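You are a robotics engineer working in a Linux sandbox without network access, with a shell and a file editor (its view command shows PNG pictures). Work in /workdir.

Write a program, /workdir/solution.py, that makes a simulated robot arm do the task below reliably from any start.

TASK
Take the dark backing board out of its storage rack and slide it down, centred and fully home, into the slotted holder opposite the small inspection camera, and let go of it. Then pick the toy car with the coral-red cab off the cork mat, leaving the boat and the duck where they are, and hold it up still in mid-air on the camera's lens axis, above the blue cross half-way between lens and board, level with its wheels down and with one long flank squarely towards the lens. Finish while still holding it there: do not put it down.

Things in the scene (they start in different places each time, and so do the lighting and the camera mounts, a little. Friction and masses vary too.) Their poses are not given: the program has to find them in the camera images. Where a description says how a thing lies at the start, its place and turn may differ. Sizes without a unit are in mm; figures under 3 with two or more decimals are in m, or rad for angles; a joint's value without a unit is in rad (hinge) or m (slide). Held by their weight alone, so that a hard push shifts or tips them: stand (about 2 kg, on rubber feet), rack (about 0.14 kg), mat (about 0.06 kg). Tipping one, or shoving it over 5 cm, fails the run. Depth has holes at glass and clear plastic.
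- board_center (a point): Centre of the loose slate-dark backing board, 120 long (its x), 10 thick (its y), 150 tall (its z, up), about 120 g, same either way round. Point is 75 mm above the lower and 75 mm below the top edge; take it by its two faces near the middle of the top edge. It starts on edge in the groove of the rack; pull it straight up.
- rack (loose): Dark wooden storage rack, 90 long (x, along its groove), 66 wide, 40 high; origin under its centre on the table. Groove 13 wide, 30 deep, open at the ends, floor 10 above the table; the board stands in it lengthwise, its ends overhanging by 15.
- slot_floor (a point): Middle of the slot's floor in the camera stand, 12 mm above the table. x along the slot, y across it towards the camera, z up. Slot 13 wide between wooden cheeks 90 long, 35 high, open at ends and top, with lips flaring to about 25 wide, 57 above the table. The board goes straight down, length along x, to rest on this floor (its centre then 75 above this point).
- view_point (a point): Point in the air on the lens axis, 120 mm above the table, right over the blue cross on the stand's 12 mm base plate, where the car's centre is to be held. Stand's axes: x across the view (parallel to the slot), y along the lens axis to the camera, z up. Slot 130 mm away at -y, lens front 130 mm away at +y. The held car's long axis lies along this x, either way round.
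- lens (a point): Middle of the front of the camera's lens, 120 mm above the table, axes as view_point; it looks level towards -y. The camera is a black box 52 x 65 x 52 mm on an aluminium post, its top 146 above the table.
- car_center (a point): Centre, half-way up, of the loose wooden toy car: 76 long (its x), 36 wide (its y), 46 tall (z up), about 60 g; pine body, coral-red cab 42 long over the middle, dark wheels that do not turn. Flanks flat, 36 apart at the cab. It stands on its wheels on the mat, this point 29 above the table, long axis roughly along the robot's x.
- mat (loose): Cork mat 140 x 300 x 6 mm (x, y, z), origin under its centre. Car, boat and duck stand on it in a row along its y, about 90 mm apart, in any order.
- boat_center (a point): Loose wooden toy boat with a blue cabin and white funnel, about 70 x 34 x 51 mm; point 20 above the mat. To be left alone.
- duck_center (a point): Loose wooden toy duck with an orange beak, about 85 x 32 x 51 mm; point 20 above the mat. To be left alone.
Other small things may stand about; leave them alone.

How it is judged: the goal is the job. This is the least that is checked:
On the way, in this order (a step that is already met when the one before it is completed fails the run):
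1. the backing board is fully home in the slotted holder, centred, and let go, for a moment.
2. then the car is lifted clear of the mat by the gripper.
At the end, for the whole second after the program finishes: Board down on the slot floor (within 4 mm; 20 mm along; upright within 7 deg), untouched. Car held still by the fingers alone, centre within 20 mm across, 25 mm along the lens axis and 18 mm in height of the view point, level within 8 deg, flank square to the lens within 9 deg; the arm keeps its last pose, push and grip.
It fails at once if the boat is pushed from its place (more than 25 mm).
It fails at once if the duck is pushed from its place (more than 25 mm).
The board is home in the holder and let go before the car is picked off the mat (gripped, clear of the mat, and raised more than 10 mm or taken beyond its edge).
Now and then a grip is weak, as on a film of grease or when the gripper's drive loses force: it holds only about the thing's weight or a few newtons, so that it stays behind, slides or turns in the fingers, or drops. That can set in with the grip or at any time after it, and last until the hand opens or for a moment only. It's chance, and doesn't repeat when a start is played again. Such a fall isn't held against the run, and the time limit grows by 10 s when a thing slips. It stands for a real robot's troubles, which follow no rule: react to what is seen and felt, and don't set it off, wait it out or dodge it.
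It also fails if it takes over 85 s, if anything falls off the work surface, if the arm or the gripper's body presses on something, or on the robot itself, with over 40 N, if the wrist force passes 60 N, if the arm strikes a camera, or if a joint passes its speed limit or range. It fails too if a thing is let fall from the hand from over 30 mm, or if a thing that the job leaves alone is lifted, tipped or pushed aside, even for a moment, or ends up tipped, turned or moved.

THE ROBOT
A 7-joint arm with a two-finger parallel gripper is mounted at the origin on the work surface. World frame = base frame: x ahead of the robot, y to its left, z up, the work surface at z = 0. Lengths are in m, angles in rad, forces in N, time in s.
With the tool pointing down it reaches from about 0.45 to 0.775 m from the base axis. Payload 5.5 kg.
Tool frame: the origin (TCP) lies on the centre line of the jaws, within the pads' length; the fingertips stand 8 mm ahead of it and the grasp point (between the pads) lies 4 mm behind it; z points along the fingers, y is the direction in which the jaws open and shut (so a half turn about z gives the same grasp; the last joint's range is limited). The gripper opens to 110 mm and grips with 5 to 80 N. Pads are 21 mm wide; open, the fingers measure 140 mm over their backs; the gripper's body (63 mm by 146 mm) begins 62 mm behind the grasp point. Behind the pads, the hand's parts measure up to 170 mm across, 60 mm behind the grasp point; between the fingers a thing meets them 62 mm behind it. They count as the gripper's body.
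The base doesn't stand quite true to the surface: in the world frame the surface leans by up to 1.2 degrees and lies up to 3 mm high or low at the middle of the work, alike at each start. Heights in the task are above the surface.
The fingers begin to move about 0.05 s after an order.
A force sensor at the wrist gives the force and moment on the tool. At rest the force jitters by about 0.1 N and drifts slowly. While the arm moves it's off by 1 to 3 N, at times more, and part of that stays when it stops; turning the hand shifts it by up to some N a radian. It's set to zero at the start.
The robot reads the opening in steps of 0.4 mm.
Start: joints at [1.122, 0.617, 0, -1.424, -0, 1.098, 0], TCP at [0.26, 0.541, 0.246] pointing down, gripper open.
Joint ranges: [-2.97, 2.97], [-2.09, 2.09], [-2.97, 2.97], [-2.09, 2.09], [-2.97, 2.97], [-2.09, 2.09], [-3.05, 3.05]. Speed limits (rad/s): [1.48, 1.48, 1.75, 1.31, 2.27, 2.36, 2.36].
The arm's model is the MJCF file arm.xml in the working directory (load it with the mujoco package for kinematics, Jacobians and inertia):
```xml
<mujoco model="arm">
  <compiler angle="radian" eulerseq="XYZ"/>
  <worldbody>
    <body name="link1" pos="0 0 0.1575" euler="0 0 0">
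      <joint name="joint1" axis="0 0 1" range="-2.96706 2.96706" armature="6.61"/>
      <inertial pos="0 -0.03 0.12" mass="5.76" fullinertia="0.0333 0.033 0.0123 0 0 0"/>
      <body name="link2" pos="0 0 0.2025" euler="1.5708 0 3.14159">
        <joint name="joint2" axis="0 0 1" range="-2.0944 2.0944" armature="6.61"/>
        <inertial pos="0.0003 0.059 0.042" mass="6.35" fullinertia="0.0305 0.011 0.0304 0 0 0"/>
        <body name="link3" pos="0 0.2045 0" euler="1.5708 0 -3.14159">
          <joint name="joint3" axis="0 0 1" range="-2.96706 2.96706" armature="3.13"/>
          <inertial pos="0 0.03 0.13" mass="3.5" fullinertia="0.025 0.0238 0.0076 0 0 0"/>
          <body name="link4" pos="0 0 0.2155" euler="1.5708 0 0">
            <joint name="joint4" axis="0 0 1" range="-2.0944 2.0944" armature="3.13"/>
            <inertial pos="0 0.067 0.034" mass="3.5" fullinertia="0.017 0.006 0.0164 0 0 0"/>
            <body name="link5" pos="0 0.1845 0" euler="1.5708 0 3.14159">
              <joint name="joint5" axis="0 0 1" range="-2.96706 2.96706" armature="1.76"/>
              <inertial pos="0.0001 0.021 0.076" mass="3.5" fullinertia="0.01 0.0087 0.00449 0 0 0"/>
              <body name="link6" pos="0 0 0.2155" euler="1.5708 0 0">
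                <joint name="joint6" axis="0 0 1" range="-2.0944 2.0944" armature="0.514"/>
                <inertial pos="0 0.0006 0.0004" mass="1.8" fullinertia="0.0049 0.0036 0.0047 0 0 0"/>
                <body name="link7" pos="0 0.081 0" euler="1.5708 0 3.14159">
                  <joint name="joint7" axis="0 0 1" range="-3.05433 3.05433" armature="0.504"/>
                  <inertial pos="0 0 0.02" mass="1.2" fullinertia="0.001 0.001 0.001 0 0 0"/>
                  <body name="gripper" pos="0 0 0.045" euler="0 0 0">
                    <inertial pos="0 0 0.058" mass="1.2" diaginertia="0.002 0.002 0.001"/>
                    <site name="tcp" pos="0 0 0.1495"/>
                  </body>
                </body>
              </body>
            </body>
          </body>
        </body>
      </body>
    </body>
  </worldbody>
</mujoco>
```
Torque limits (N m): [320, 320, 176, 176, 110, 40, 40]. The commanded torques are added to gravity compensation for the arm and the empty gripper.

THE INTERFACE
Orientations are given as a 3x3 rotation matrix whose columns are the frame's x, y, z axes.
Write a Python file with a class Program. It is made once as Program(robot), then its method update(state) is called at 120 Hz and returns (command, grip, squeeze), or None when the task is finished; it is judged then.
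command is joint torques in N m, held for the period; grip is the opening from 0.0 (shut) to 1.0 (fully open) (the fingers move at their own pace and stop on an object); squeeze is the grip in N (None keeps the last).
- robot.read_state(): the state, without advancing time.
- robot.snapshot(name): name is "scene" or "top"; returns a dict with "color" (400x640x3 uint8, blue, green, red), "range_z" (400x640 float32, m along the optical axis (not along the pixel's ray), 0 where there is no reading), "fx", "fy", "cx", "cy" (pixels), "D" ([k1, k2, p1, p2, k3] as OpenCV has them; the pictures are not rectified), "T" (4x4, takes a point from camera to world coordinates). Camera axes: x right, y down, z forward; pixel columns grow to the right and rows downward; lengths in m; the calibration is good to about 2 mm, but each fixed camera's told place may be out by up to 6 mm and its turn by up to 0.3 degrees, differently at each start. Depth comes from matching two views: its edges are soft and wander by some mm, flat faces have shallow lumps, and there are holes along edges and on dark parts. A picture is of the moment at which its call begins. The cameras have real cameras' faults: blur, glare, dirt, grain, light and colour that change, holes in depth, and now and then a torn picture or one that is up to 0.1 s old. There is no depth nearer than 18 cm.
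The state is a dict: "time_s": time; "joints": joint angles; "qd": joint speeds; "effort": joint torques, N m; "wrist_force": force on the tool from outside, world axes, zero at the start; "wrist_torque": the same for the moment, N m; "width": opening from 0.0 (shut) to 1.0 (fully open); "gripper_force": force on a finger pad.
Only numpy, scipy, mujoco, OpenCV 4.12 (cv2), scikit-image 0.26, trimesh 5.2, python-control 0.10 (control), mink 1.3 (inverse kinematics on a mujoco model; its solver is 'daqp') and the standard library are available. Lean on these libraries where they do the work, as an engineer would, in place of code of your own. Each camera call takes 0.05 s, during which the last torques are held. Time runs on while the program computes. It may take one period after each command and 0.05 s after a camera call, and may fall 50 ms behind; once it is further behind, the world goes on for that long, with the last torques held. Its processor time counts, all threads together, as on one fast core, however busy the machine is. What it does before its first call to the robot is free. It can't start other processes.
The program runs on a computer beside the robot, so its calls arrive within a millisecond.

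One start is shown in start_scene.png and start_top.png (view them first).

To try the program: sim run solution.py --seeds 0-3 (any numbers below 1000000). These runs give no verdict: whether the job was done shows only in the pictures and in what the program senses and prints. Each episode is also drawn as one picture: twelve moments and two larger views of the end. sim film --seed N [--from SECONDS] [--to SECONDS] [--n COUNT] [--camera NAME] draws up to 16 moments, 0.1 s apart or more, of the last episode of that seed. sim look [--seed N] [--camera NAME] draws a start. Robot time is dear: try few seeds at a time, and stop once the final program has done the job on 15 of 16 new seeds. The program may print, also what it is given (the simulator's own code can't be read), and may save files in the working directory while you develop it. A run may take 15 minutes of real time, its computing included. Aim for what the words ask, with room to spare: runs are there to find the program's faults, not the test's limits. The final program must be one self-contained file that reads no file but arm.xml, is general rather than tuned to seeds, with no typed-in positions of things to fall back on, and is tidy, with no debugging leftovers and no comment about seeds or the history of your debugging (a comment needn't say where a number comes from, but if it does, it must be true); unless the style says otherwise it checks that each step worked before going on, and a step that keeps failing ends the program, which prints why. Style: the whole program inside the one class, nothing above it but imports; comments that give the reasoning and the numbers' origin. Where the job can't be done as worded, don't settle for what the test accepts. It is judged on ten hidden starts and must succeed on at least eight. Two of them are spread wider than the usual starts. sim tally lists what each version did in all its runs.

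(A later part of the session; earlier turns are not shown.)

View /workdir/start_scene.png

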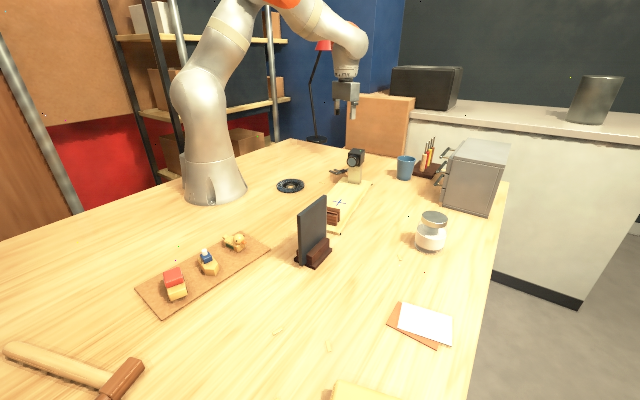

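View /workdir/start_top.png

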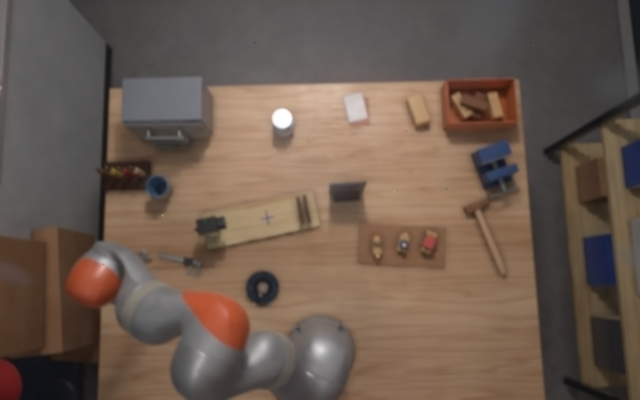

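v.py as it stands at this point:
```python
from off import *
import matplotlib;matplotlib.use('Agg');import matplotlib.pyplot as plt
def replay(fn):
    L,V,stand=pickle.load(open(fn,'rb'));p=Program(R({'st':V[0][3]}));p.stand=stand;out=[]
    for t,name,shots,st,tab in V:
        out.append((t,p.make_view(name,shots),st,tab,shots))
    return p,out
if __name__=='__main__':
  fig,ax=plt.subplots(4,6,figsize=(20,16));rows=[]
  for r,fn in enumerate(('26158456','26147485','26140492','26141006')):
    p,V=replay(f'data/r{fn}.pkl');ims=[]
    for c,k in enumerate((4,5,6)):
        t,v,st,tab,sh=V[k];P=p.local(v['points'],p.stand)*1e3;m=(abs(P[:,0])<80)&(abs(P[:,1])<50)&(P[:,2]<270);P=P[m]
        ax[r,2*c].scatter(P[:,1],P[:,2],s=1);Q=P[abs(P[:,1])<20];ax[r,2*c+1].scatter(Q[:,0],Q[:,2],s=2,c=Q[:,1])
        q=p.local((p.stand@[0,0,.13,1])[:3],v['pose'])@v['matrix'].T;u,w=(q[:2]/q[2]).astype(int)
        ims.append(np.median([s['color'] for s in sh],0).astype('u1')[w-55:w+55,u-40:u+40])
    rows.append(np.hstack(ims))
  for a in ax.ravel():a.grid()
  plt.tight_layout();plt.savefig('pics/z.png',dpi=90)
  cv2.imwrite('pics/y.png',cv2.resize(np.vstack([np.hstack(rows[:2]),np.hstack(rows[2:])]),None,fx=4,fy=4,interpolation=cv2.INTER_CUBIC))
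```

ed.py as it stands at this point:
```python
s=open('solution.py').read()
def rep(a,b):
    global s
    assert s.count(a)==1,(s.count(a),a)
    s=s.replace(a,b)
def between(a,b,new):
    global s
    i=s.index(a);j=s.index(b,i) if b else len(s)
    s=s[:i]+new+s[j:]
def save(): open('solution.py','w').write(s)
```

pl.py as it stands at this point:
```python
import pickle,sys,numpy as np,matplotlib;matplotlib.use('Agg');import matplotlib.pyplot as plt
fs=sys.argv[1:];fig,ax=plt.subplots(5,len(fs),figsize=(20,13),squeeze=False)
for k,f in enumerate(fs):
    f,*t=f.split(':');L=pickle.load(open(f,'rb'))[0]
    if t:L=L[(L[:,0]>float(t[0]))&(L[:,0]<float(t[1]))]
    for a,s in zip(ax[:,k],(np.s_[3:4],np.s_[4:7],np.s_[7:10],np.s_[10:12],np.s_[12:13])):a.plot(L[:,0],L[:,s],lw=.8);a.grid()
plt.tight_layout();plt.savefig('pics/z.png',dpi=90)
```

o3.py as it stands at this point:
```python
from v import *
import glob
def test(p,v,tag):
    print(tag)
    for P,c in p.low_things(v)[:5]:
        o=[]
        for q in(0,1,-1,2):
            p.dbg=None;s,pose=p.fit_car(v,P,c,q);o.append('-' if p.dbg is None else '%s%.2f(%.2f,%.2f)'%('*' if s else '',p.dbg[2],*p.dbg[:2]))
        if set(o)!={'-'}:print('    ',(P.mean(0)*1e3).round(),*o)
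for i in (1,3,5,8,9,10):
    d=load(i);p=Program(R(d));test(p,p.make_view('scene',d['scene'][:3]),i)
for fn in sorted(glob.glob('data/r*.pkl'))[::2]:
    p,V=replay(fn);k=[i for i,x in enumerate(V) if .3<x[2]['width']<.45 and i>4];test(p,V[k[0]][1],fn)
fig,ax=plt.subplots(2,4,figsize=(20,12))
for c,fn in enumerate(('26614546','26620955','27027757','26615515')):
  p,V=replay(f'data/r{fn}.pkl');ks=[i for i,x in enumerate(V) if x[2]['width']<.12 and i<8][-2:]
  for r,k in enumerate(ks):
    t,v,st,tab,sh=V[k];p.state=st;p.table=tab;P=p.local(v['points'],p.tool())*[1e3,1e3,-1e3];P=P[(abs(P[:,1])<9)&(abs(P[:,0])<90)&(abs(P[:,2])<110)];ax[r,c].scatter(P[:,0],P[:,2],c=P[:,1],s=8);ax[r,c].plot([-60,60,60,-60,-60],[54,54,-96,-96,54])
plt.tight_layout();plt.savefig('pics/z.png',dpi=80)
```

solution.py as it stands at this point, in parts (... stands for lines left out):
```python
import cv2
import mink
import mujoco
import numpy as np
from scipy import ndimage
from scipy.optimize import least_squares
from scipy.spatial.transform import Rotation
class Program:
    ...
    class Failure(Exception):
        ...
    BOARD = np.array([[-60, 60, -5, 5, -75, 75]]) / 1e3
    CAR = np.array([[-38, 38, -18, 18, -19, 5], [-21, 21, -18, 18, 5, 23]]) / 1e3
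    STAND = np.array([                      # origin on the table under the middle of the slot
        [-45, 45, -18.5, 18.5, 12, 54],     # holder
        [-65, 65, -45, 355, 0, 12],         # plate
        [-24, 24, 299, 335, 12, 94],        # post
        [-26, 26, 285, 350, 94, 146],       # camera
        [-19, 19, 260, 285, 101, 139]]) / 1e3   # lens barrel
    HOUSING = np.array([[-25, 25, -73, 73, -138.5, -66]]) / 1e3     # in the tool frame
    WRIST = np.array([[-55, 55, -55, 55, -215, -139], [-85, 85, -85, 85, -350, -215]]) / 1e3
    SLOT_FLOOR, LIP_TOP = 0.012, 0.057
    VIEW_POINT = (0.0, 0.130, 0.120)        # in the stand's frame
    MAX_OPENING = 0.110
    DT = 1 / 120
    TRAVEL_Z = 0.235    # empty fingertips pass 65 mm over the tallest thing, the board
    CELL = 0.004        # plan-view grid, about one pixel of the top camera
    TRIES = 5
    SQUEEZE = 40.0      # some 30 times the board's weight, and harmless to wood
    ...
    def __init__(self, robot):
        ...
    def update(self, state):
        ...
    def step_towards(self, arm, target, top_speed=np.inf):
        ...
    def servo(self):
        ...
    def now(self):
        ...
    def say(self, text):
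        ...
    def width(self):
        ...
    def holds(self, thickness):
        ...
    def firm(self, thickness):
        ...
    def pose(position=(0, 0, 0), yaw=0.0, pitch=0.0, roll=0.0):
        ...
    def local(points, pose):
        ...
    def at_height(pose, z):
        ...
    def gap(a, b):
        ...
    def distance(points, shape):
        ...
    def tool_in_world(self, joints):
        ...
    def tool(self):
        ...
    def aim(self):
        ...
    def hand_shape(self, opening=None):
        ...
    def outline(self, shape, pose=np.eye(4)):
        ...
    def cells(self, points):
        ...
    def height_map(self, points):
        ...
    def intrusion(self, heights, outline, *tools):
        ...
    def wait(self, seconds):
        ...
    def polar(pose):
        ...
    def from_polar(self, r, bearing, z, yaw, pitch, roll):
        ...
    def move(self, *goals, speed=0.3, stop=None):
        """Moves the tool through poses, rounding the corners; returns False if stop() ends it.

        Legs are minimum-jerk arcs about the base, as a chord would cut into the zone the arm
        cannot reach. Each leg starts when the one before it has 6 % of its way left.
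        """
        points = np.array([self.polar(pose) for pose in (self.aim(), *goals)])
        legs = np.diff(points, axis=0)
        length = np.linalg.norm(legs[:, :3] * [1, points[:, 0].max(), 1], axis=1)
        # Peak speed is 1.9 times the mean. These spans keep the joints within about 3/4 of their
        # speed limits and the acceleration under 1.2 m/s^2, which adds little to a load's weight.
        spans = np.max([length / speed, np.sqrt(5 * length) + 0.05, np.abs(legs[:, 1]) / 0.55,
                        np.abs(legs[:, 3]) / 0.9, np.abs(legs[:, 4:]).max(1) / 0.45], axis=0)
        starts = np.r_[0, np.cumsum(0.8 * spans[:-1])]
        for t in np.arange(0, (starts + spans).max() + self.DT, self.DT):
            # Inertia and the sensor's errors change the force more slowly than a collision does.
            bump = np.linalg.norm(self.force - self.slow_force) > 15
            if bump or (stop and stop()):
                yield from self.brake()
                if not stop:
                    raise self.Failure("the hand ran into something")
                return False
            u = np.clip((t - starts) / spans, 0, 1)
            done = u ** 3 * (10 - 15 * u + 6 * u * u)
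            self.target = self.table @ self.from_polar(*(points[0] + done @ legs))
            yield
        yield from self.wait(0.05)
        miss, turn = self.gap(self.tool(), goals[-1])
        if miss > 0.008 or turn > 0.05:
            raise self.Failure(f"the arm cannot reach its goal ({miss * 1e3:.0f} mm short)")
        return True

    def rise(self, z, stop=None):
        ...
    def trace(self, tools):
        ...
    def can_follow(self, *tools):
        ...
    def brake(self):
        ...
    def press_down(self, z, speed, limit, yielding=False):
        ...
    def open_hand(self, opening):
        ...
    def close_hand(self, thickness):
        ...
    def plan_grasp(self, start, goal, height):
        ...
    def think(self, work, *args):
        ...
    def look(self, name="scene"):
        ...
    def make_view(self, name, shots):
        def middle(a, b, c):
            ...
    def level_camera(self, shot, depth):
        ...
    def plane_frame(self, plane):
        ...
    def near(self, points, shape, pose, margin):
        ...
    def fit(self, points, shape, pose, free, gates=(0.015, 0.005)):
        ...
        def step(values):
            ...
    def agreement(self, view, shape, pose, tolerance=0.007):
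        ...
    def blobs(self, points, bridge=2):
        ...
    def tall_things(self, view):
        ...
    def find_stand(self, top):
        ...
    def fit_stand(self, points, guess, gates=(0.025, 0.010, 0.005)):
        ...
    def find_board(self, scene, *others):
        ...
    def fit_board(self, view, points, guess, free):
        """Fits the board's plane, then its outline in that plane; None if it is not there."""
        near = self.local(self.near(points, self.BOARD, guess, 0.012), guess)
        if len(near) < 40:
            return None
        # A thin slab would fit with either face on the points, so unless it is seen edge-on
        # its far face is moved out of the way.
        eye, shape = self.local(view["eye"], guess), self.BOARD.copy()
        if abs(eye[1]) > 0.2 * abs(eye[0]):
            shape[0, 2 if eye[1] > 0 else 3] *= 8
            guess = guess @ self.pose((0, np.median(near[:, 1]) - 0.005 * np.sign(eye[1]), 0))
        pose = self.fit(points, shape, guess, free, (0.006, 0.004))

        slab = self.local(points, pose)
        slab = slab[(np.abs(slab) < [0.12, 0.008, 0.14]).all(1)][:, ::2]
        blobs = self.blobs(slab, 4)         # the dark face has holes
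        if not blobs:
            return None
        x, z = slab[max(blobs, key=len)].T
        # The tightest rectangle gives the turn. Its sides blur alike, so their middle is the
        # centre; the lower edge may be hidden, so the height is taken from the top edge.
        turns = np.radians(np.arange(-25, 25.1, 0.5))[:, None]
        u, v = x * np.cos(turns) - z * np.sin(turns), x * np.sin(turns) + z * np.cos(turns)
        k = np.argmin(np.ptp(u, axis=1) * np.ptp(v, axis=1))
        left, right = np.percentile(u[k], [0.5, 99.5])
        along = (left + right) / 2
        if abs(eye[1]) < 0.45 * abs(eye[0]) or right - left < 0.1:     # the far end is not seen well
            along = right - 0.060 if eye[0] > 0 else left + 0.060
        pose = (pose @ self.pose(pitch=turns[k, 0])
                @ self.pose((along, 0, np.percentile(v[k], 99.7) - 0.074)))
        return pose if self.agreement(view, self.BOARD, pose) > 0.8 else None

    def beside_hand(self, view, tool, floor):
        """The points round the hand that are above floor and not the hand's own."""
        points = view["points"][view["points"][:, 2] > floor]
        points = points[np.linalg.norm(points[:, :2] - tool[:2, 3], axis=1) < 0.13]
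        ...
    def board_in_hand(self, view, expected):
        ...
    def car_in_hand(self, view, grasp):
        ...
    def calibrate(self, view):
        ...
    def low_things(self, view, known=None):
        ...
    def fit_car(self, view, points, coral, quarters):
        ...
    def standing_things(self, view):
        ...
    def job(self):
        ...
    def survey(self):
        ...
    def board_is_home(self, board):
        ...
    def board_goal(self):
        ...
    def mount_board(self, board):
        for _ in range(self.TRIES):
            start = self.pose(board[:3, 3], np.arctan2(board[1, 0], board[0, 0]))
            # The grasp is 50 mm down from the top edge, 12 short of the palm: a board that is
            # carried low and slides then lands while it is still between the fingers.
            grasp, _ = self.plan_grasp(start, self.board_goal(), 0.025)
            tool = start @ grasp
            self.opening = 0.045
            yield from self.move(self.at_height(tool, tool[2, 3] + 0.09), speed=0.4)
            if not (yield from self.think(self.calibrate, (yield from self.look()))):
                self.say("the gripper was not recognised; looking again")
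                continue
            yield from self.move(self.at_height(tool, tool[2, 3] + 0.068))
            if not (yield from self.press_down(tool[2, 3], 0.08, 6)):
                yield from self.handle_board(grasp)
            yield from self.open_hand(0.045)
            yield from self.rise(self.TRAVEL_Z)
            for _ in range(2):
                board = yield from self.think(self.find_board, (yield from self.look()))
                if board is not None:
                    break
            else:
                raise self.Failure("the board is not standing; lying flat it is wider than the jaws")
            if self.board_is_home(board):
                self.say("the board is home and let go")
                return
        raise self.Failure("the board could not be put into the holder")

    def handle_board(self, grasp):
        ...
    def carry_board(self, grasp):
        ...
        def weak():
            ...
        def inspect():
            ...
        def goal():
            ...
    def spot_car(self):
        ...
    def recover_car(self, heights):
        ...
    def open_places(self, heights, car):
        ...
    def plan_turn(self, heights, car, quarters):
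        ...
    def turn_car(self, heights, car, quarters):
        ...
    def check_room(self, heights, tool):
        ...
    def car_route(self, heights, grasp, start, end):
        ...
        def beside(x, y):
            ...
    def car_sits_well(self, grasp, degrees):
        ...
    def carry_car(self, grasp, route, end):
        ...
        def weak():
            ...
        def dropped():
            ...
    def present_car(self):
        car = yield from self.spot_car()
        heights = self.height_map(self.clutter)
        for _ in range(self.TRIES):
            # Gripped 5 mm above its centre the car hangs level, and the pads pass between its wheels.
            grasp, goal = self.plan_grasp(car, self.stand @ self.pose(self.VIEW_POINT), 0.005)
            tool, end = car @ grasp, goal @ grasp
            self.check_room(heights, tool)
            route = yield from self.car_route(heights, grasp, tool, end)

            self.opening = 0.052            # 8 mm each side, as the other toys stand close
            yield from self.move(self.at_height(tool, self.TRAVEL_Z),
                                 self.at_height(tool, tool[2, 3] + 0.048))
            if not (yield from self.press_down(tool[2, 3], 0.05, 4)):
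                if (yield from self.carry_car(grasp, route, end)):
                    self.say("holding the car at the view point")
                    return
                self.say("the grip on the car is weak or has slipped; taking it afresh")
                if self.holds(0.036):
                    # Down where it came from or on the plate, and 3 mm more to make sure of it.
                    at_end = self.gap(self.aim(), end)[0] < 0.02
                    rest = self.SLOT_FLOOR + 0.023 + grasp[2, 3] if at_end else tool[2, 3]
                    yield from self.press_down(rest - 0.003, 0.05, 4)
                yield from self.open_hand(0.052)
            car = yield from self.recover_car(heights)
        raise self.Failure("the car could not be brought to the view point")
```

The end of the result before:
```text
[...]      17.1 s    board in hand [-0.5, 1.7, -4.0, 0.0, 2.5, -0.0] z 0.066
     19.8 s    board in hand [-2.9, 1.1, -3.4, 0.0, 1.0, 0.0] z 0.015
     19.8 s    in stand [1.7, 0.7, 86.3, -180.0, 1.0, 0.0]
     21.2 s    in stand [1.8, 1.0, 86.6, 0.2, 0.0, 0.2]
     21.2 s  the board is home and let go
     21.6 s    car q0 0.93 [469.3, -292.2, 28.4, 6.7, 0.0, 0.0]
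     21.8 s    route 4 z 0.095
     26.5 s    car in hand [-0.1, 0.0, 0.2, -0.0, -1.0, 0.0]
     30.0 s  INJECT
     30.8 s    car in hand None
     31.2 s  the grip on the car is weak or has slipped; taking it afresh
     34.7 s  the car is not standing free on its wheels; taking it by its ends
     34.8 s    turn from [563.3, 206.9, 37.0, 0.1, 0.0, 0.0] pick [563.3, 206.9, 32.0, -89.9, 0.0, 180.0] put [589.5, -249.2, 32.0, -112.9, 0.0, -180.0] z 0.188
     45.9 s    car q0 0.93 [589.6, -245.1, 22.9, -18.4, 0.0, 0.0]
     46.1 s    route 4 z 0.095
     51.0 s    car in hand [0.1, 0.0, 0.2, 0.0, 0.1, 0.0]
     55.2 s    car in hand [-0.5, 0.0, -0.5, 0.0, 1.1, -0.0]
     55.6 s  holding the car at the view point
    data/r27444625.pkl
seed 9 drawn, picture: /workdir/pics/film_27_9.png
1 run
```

```bash
cd /workdir; . ./mk.sh;  mk c False .036 "y>0 and z>.09" .3 10-11 | grep -v "board in hand";  mk d False .036 "y>.12 and abs(x)<.02" .3 2-3 | grep -v "board in hand"
```

```text
seed 10: ran (47.3 s, 0.05 s of it while the program computed)
  peaks (forces smoothed over 0.04 s; joint_speed as a share of its limit): {'wrist_N': 7.53, 'joint_speed': 0.87}
  printed:
      7.2 s  the grip on the board is weak or has slipped; setting it down
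      9.0 s    in stand [135.8, -130.7, 89.6, 119.5, 25.0, -0.0]
     13.4 s  the grip on the board is weak or has slipped; setting it down
     15.9 s    in stand [5.3, -65.2, 78.3, 163.3, -1.3, -1.9]
     22.1 s    in stand [1.7, 0.9, 88.1, 180.0, 0.1, -0.1]
     23.5 s    in stand [1.9, 0.7, 87.0, -179.3, -0.0, -0.3]
     23.5 s  the board is home and let go
     23.9 s    car q0 0.90 [488.1, -399.5, 29.0, 36.2, 0.0, 0.0]
     24.0 s    route 4 z 0.095
     28.9 s    car in hand [-1.2, 0.0, -0.3, -0.0, -2.2, -0.0]
     36.6 s  INJECT
     37.4 s  the grip on the car is weak or has slipped; taking it afresh
     39.0 s    car q0 0.95 [678.5, -28.0, 21.8, -18.4, 0.0, 0.0]
     39.0 s    car q-1 0.61 [680.0, -27.0, 26.4, -17.1, 0.0, -90.0]
     39.1 s    route 2 z 0.112
     43.3 s    car in hand [-0.7, -0.0, 0.3, 0.0, -0.9, -0.0]
     45.6 s    car in hand [-0.4, 0.0, -1.1, -0.0, -2.0, 0.0]
     46.0 s  holding the car at the view point
    data/r27569631.pkl
seed 11: ran (39.54 s, 0.17 s of it while the program computed)
  peaks (forces smoothed over 0.04 s; joint_speed as a share of its limit): {'wrist_N': 6.4, 'joint_speed': 0.72}
  printed:
     15.1 s    in stand [-1.5, -0.2, 90.3, -180.0, -1.5, -0.0]
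     16.6 s    in stand [-1.0, 0.5, 87.3, 179.2, -0.0, -0.6]
     16.6 s  the board is home and let go
     17.0 s    car q0 0.89 [424.3, -129.4, 29.0, 17.0, 0.0, 0.0]
     17.1 s    route 4 z 0.095
     21.8 s  the grip on the car is weak or has slipped; taking it afresh
     23.8 s    car q0 0.90 [424.6, -130.2, 29.7, 17.8, 0.0, 0.0]
     23.9 s    route 4 z 0.095
     27.6 s    car in hand [3.6, 0.0, -1.1, -0.0, -0.4, 0.0]
     29.6 s  INJECT
     30.1 s  the grip on the car is weak or has slipped; taking it afresh
     31.7 s    car q0 0.90 [551.3, 202.1, 23.0, -9.4, 0.0, 0.0]
     31.8 s    route 2 z 0.095
     35.6 s    car in hand [3.1, -0.0, 1.8, 0.0, 1.2, -0.0]
     37.8 s    car in hand [3.1, 0.0, -0.9, -0.0, -1.5, 0.0]
     38.2 s  holding the car at the view point
    data/r27550738.pkl
seed 10 drawn, picture: /workdir/pics/film_29_10.png
seed 11 drawn, picture: /workdir/pics/film_29_11.png
2 run
seed 2: ran (48.74 s, 0.06 s of it while the program computed)
  peaks (forces smoothed over 0.04 s; joint_speed as a share of its limit): {'wrist_N': 9.72, 'joint_speed': 0.71}
  printed:
     14.9 s    in stand [0.7, 0.3, 90.3, -180.0, 0.0, -0.0]
     16.4 s    in stand [-0.2, 0.5, 85.8, 179.6, -0.5, -0.1]
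     16.4 s  the board is home and let go
     16.8 s    car q0 0.91 [425.9, -62.0, 27.8, 8.8, 0.0, 0.0]
     16.9 s    route 4 z 0.095
     21.4 s    car in hand [1.3, -0.0, -1.3, 0.0, -2.1, -0.0]
     24.3 s  INJECT
     24.7 s  the grip on the car is weak or has slipped; taking it afresh
     26.2 s    car q0 0.59 [456.2, 259.3, 35.3, 49.0, 0.0, 0.0]
     28.2 s  the car is not standing free on its wheels; taking it by its ends
     28.2 s    turn from [448.7, 280.2, 37.9, -26.9, 0.0, 0.0] pick [448.7, 280.2, 32.9, -116.9, 0.0, -180.0] put [590.0, -0.0, 32.9, -90.0, 0.0, -180.0] z 0.186
     38.5 s    car q0 0.87 [587.6, 2.4, 23.6, 11.7, 0.0, 0.0]
     38.6 s    route 4 z 0.095
     43.5 s    car in hand [0.3, 0.0, -2.1, 0.0, -1.0, 0.0]
     47.0 s    car in hand [0.8, 0.0, -4.0, -0.0, -8.3, -0.0]
     47.4 s  holding the car at the view point
    data/r27670760.pkl
seed 3: ran (32.9 s, 0.12 s of it while the program computed)
  peaks (forces smoothed over 0.04 s; joint_speed as a share of its limit): {'wrist_N': 4.89, 'joint_speed': 0.7}
  printed:
     14.4 s    in stand [-0.6, 0.1, 90.6, -0.0, 0.4, -0.0]
     15.8 s    in stand [-0.7, 0.0, 87.8, -179.3, -0.0, -0.4]
     15.8 s  the board is home and let go
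     16.2 s    car q0 0.93 [432.8, -197.9, 28.1, 20.1, 0.0, 0.0]
     16.4 s    route 4 z 0.095
     20.9 s    car in hand [1.1, 0.0, 1.3, -0.0, 1.7, -0.0]
     24.0 s  INJECT
     24.4 s  the grip on the car is weak or has slipped; taking it afresh
     25.9 s    car q0 0.86 [494.8, 165.8, 34.8, -9.4, 0.0, 0.0]
     26.0 s    route 2 z 0.095
     29.7 s    car in hand [-0.1, 0.0, 1.4, 0.0, -1.7, 0.0]
     31.2 s    car in hand [1.2, -0.0, 1.2, -0.0, -0.2, -0.0]
     31.6 s  holding the car at the view point
    data/r27639194.pkl
seed 2 drawn, picture: /workdir/pics/film_31_2.png
seed 3 drawn, picture: /workdir/pics/film_31_3.png
2 run
```

```bash
cd /workdir; sim film --seed 10 --from 6 --to 18 --n 16; cat > v5.py <<'E'
from v import *
p,V=replay('data/r27569631.pkl');L=pickle.load(open('data/r27569631.pkl','rb'))[0]
fig,ax=plt.subplots(3,5,figsize=(20,13))
for c,k in enumerate((2,3,4,5,6)):
    t,v,st,tab,sh=V[k];p.state=st;p.table=tab;P=p.local(v['points'],p.tool())*[1e3,1e3,-1e3];P=P[(abs(P[:,1])<25)&(abs(P[:,0])<90)&(abs(P[:,2])<180)&(P[:,2]<70)]
    Q=P[abs(P[:,1])<9];ax[0,c].scatter(Q[:,0],Q[:,2],c=Q[:,1],s=8);ax[0,c].plot([-60,60,60,-60,-60],[54,54,-96,-96,54]);ax[0,c].set_title(t);ax[1,c].scatter(P[:,0],P[:,1],c=P[:,2],s=5)
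L=L[L[:,0]<24]
for a,s in zip(ax[2],(np.s_[3:4],np.s_[4:7],np.s_[10:12],np.s_[12:13],np.s_[13:])):a.plot(L[:,0],L[:,s])
plt.tight_layout();plt.savefig('pics/z.png',dpi=85)
E
python v5.py; ls -t pics | head -3
```

View /workdir/pics/z.png

```text
picture: /workdir/pics/part_0_10.png
z.png
part_0_10.png
film_31_3.png
```

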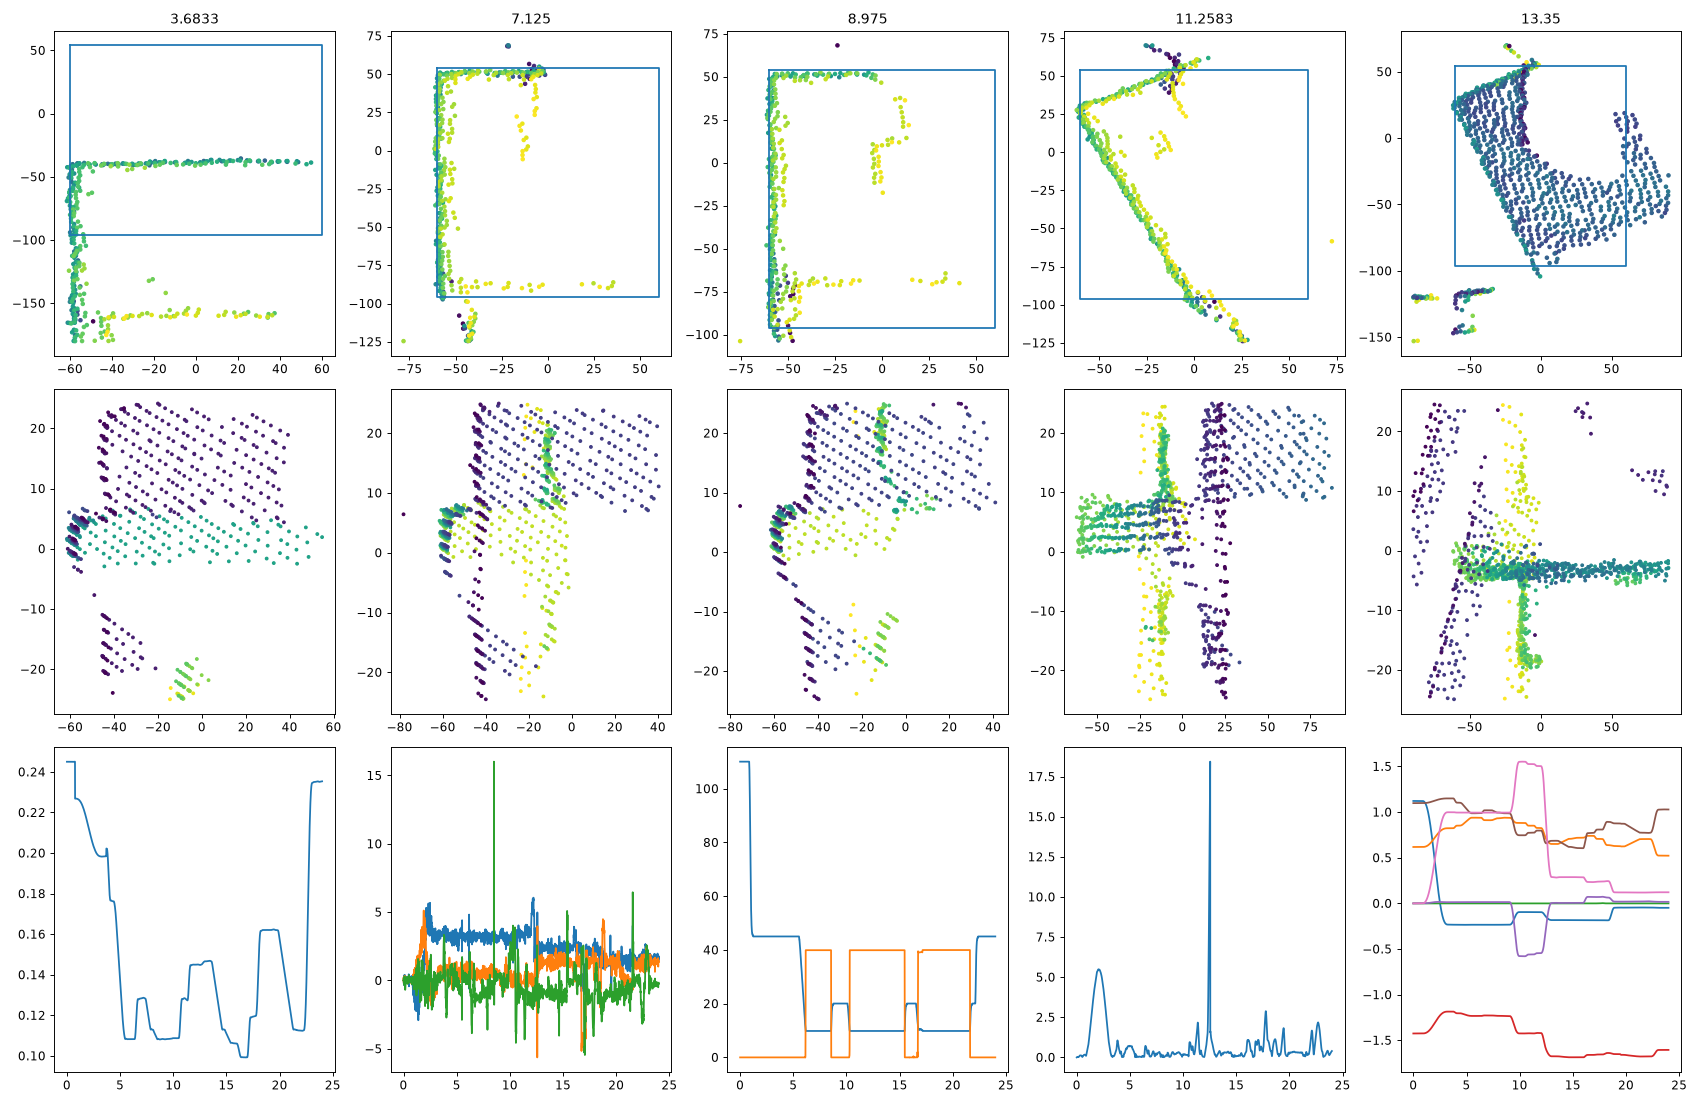

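```bash
cd /workdir; python - <<'E'
from ed import *
between("        # The tightest rectangle gives","        pose = (pose @ self.pose(pitch",'''        turns = np.radians(np.arange(-25, 25.1, 0.5))[:, None]
        u, v = x * np.cos(turns) - z * np.sin(turns), x * np.sin(turns) + z * np.cos(turns)
        left, right = np.percentile(u, [0.5, 99.5], axis=1)
        top = np.percentile(v, 99.7, axis=1)    # the lower edge may be hidden
        near_end = right if eye[0] > 0 else left
        if abs(eye[1]) < 0.3 * abs(eye[0]):
            # Edge-on, the points form an L: take the turn that puts them on the top and near end.
            off = np.minimum(np.abs(u - near_end[:, None]), np.abs(v - top[:, None]))
            k = np.argmin(np.minimum(off, 0.01).mean(1))
        else:
            k = np.argmin(np.ptp(u, axis=1) * np.ptp(v, axis=1))    # the tightest rectangle
        along = (left[k] + right[k]) / 2        # the two ends blur alike
        if abs(eye[1]) < 0.45 * abs(eye[0]) or right[k] - left[k] < 0.1:
            along = near_end[k] - 0.060 * np.sign(eye[0])
''')
between("        pose = (pose @ self.pose(pitch","        return pose if self.agreement",'''        # Blur takes about 1 mm off the top edge, which is 75 mm above the centre.
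        pose = pose @ self.pose(pitch=turns[k, 0]) @ self.pose((along, 0, top[k] - 0.074))
''')
rep("np.abs(legs[:, 3]) / 0.9, np.abs(legs[:, 4:]).max(1) / 0.45], axis=0)","np.abs(legs[:, 3]) / 0.9 + np.abs(legs[:, 4:]).max(1) / 0.5], axis=0)")
rep("yield from self.move(self.at_height(tool, tool[2, 3] + 0.09), speed=0.4)","yield from self.move(self.at_height(tool, self.TRAVEL_Z),\n                                 self.at_height(tool, tool[2, 3] + 0.09), speed=0.4)")
save()
E
cat > o4.py <<'E'
from v import *
import glob
inv=np.linalg.inv
for i in range(12):
    d=load(i);p=Program(R(d));print(i,f(p.find_board(p.make_view('scene',d['scene'][:3]))))
gb=p.pose((0,0,.025),0,np.pi)@p.pose((0,0,.004))
for fn in sorted(glob.glob('data/r*.pkl'))[4:]:
    p,V=replay(fn);o=[]
    for t,v,st,tab,sh in V:
        if st['width']<.2 and t<22 and st['width']>.05:
            p.state=st;p.table=tab;v['tool']=p.tool();e=v['tool']@inv(gb);s=p.board_in_hand(v,e);o.append(None if s is None else f(inv(e)@s)[[0,2,4]])
    print(fn,*o)
E
OMP_NUM_THREADS=1 python o4.py
cat > inj2.py <<'E'

_B2=Program
class Program(_B2):
    _flip=False
    def plan_turn(s,h,car,q):
        if s._flip and q in(1,-1): q=-q;s._flip=False;s.say('FORCE roof')
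        return (yield from super().plan_turn(h,car,q))
    def spot_car(s):
        car=yield from super().spot_car();h=s.height_map(s.clutter)
        yield from s.turn_car(h,car,0)
        car=yield from s.recover_car(h)
        s.say('FORCE side');yield from s.turn_car(h,car,1)
        s._flip=ROOF
        return (yield from s.recover_car(h))
E
(cat solution.py tail.py; sed s/ROOF/False/ inj2.py) > dev_e.py; sim run dev_e.py --seeds 10
```

```text
0 [ 578.5 -142.7   87.1  107.4   -0.5   -0.1]
1 [ 592.  -299.2   86.8   82.5    0.    -0.1]
2 [ 575.2 -222.7   87.1   70.9   -0.5    0.1]
3 [ 615.5 -183.8   87.2   59.8    0.     0.3]
4 [ 625.2 -223.9   86.6   96.8    0.    -0.3]
5 [ 651.5 -249.3   86.5   80.8   -0.    -0.6]
6 [609.1 -78.   86.4  71.6   0.5  -0. ]
7 [562.3 -58.3  87.4 100.7   1.   -0.7]
8 [ 670.6 -237.5   86.3   58.6    0.    -0.2]
9 [589.4 -78.2  86.5  89.1   0.5   0.1]
10 [ 644.8 -147.4   87.4  108.1   -1.     0.3]
11 [ 590.9 -228.6   87.2   52.7    0.     0. ]
data/r26614546.pkl [0.  1.9 1. ] [ 2.6 -1.1  0.5] [ 1.8 -3.6 -1. ] [ 2.3 -0.2  0. ]
data/r26615515.pkl [-0.7  0.8 -0.5] [ 7.5  0.4 -0.5] [ 7.  -0.9  0. ] [7.3 1.3 0. ]
data/r26618076.pkl [-0.4  1.6  0. ] [-1.9 -0.3  0.5] [-2.   0.8  1.5] [-2.3 -0.3  1. ] [-3.6  1.4  0. ]
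data/r26620955.pkl [0.3 1.1 0. ] [-1.2  0.2  0. ] [-2.  -0.4  1.5] [-2.3  0.1  2.5] [-4.7 -2.1  0.5]
data/r27027757.pkl [ 0.1 -0.4 -0.5] [-3.5 -2.1 -1. ] [-3.7 -2.1 -0.5] [-3.2 -1.6 -1.5]
data/r27312247.pkl [ 1.4 -0.7  0. ] [-2.4 -1.7  0. ] [-3.4 -1.   1. ] [-2.7  8.5  1. ]
data/r27444625.pkl [ 0.2 -0.8  0. ] [-3.8 14.9  1. ] [ 6.  -2.8 -3. ] [ 0.9 -3.1 -3. ] [ 0.3 -5.2 -3. ] [ 2.  -3.1  0.5]
data/r27550738.pkl [ 0.9 -0.2  0. ] [ 0.3 -1.1  2.5] [ 2.9 -2.9 -1. ] [ 3.1 -3.3  1. ]
data/r27569631.pkl [ 1.1 -0.6  0. ] [ 0.5 -0.   1. ] [-21.2   8.8  25. ] [-18.1   6.2  25. ] [-39.7   0.2  11.5] [ 7.1 -1.5 -1. ] [ 2.7 -3.7 -2. ]
data/r27639194.pkl [ 0.1 -0.3  0.5] [ 6.3 -3.1 -0.5] [ 5.  -0.7  1.5] [3.6 0.9 0.5]
data/r27670760.pkl [ 0.1 -0.2  0. ] [ 0.6 -2.1 -1. ] [ 0.4 -3.3 -0.5] [1.4 0.4 0.5]
seed 10: ran (45.0 s, 0.16 s of it while the program computed)
  peaks (forces smoothed over 0.04 s; joint_speed as a share of its limit): {'wrist_N': 9.13, 'joint_speed': 0.78}
  printed:
      7.1 s    board in hand [-0.7, -1.0, -0.5, -0.0, -1.0, -0.0] z 0.033
      9.4 s    board in hand [-3.4, -0.6, -0.7, 0.0, -0.5, -0.0] z 0.049
     10.9 s    board in hand [-3.9, -0.2, -2.2, -0.0, -0.5, 0.0] z 0.066
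     13.8 s    board in hand [-4.1, -1.0, -0.3, 0.0, -0.5, -0.0] z 0.014
     13.8 s    in stand [0.4, 0.5, 88.6, 180.0, -0.5, 0.0]
     15.3 s    in stand [-0.2, 0.6, 86.8, -179.7, -0.0, -0.7]
     15.3 s  the board is home and let go
     15.7 s    car q0 0.91 [488.2, -399.3, 28.8, 35.9, 0.0, 0.0]
     15.8 s  the car is not standing free on its wheels; taking it by its ends
     15.8 s    turn from [488.2, -399.3, 28.8, 35.9, 0.0, 0.0] pick [488.2, -399.3, 23.8, -54.1, 0.0, 180.0] put [518.7, -455.0, 23.8, -131.3, 0.0, -180.0] z 0.060
     26.7 s    car q0 0.93 [520.5, -454.8, 24.5, -42.6, 0.0, 0.0]
     26.8 s  FORCE side
     26.8 s  the car is not standing free on its wheels; taking it by its ends
     26.9 s    turn from [520.5, -454.8, 24.5, -42.6, 0.0, 0.0] pick [520.5, -454.8, 19.5, -132.6, 0.0, -180.0] put [518.7, -455.0, 19.5, -131.3, 0.0, -180.0] z 0.060
     33.6 s    car q0 0.91 [518.6, -455.5, 25.0, -42.1, 0.0, 0.0]
     33.8 s    route 4 z 0.095
     38.8 s    car in hand [0.1, 0.0, 1.6, -0.0, 7.4, 0.0]
     43.3 s    car in hand [-0.1, 0.0, 0.1, -0.0, 5.9, -0.0]
     43.7 s  holding the car at the view point
    data/r27826673.pkl
seed 10 drawn, picture: /workdir/pics/film_32_10.png
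1 run
```

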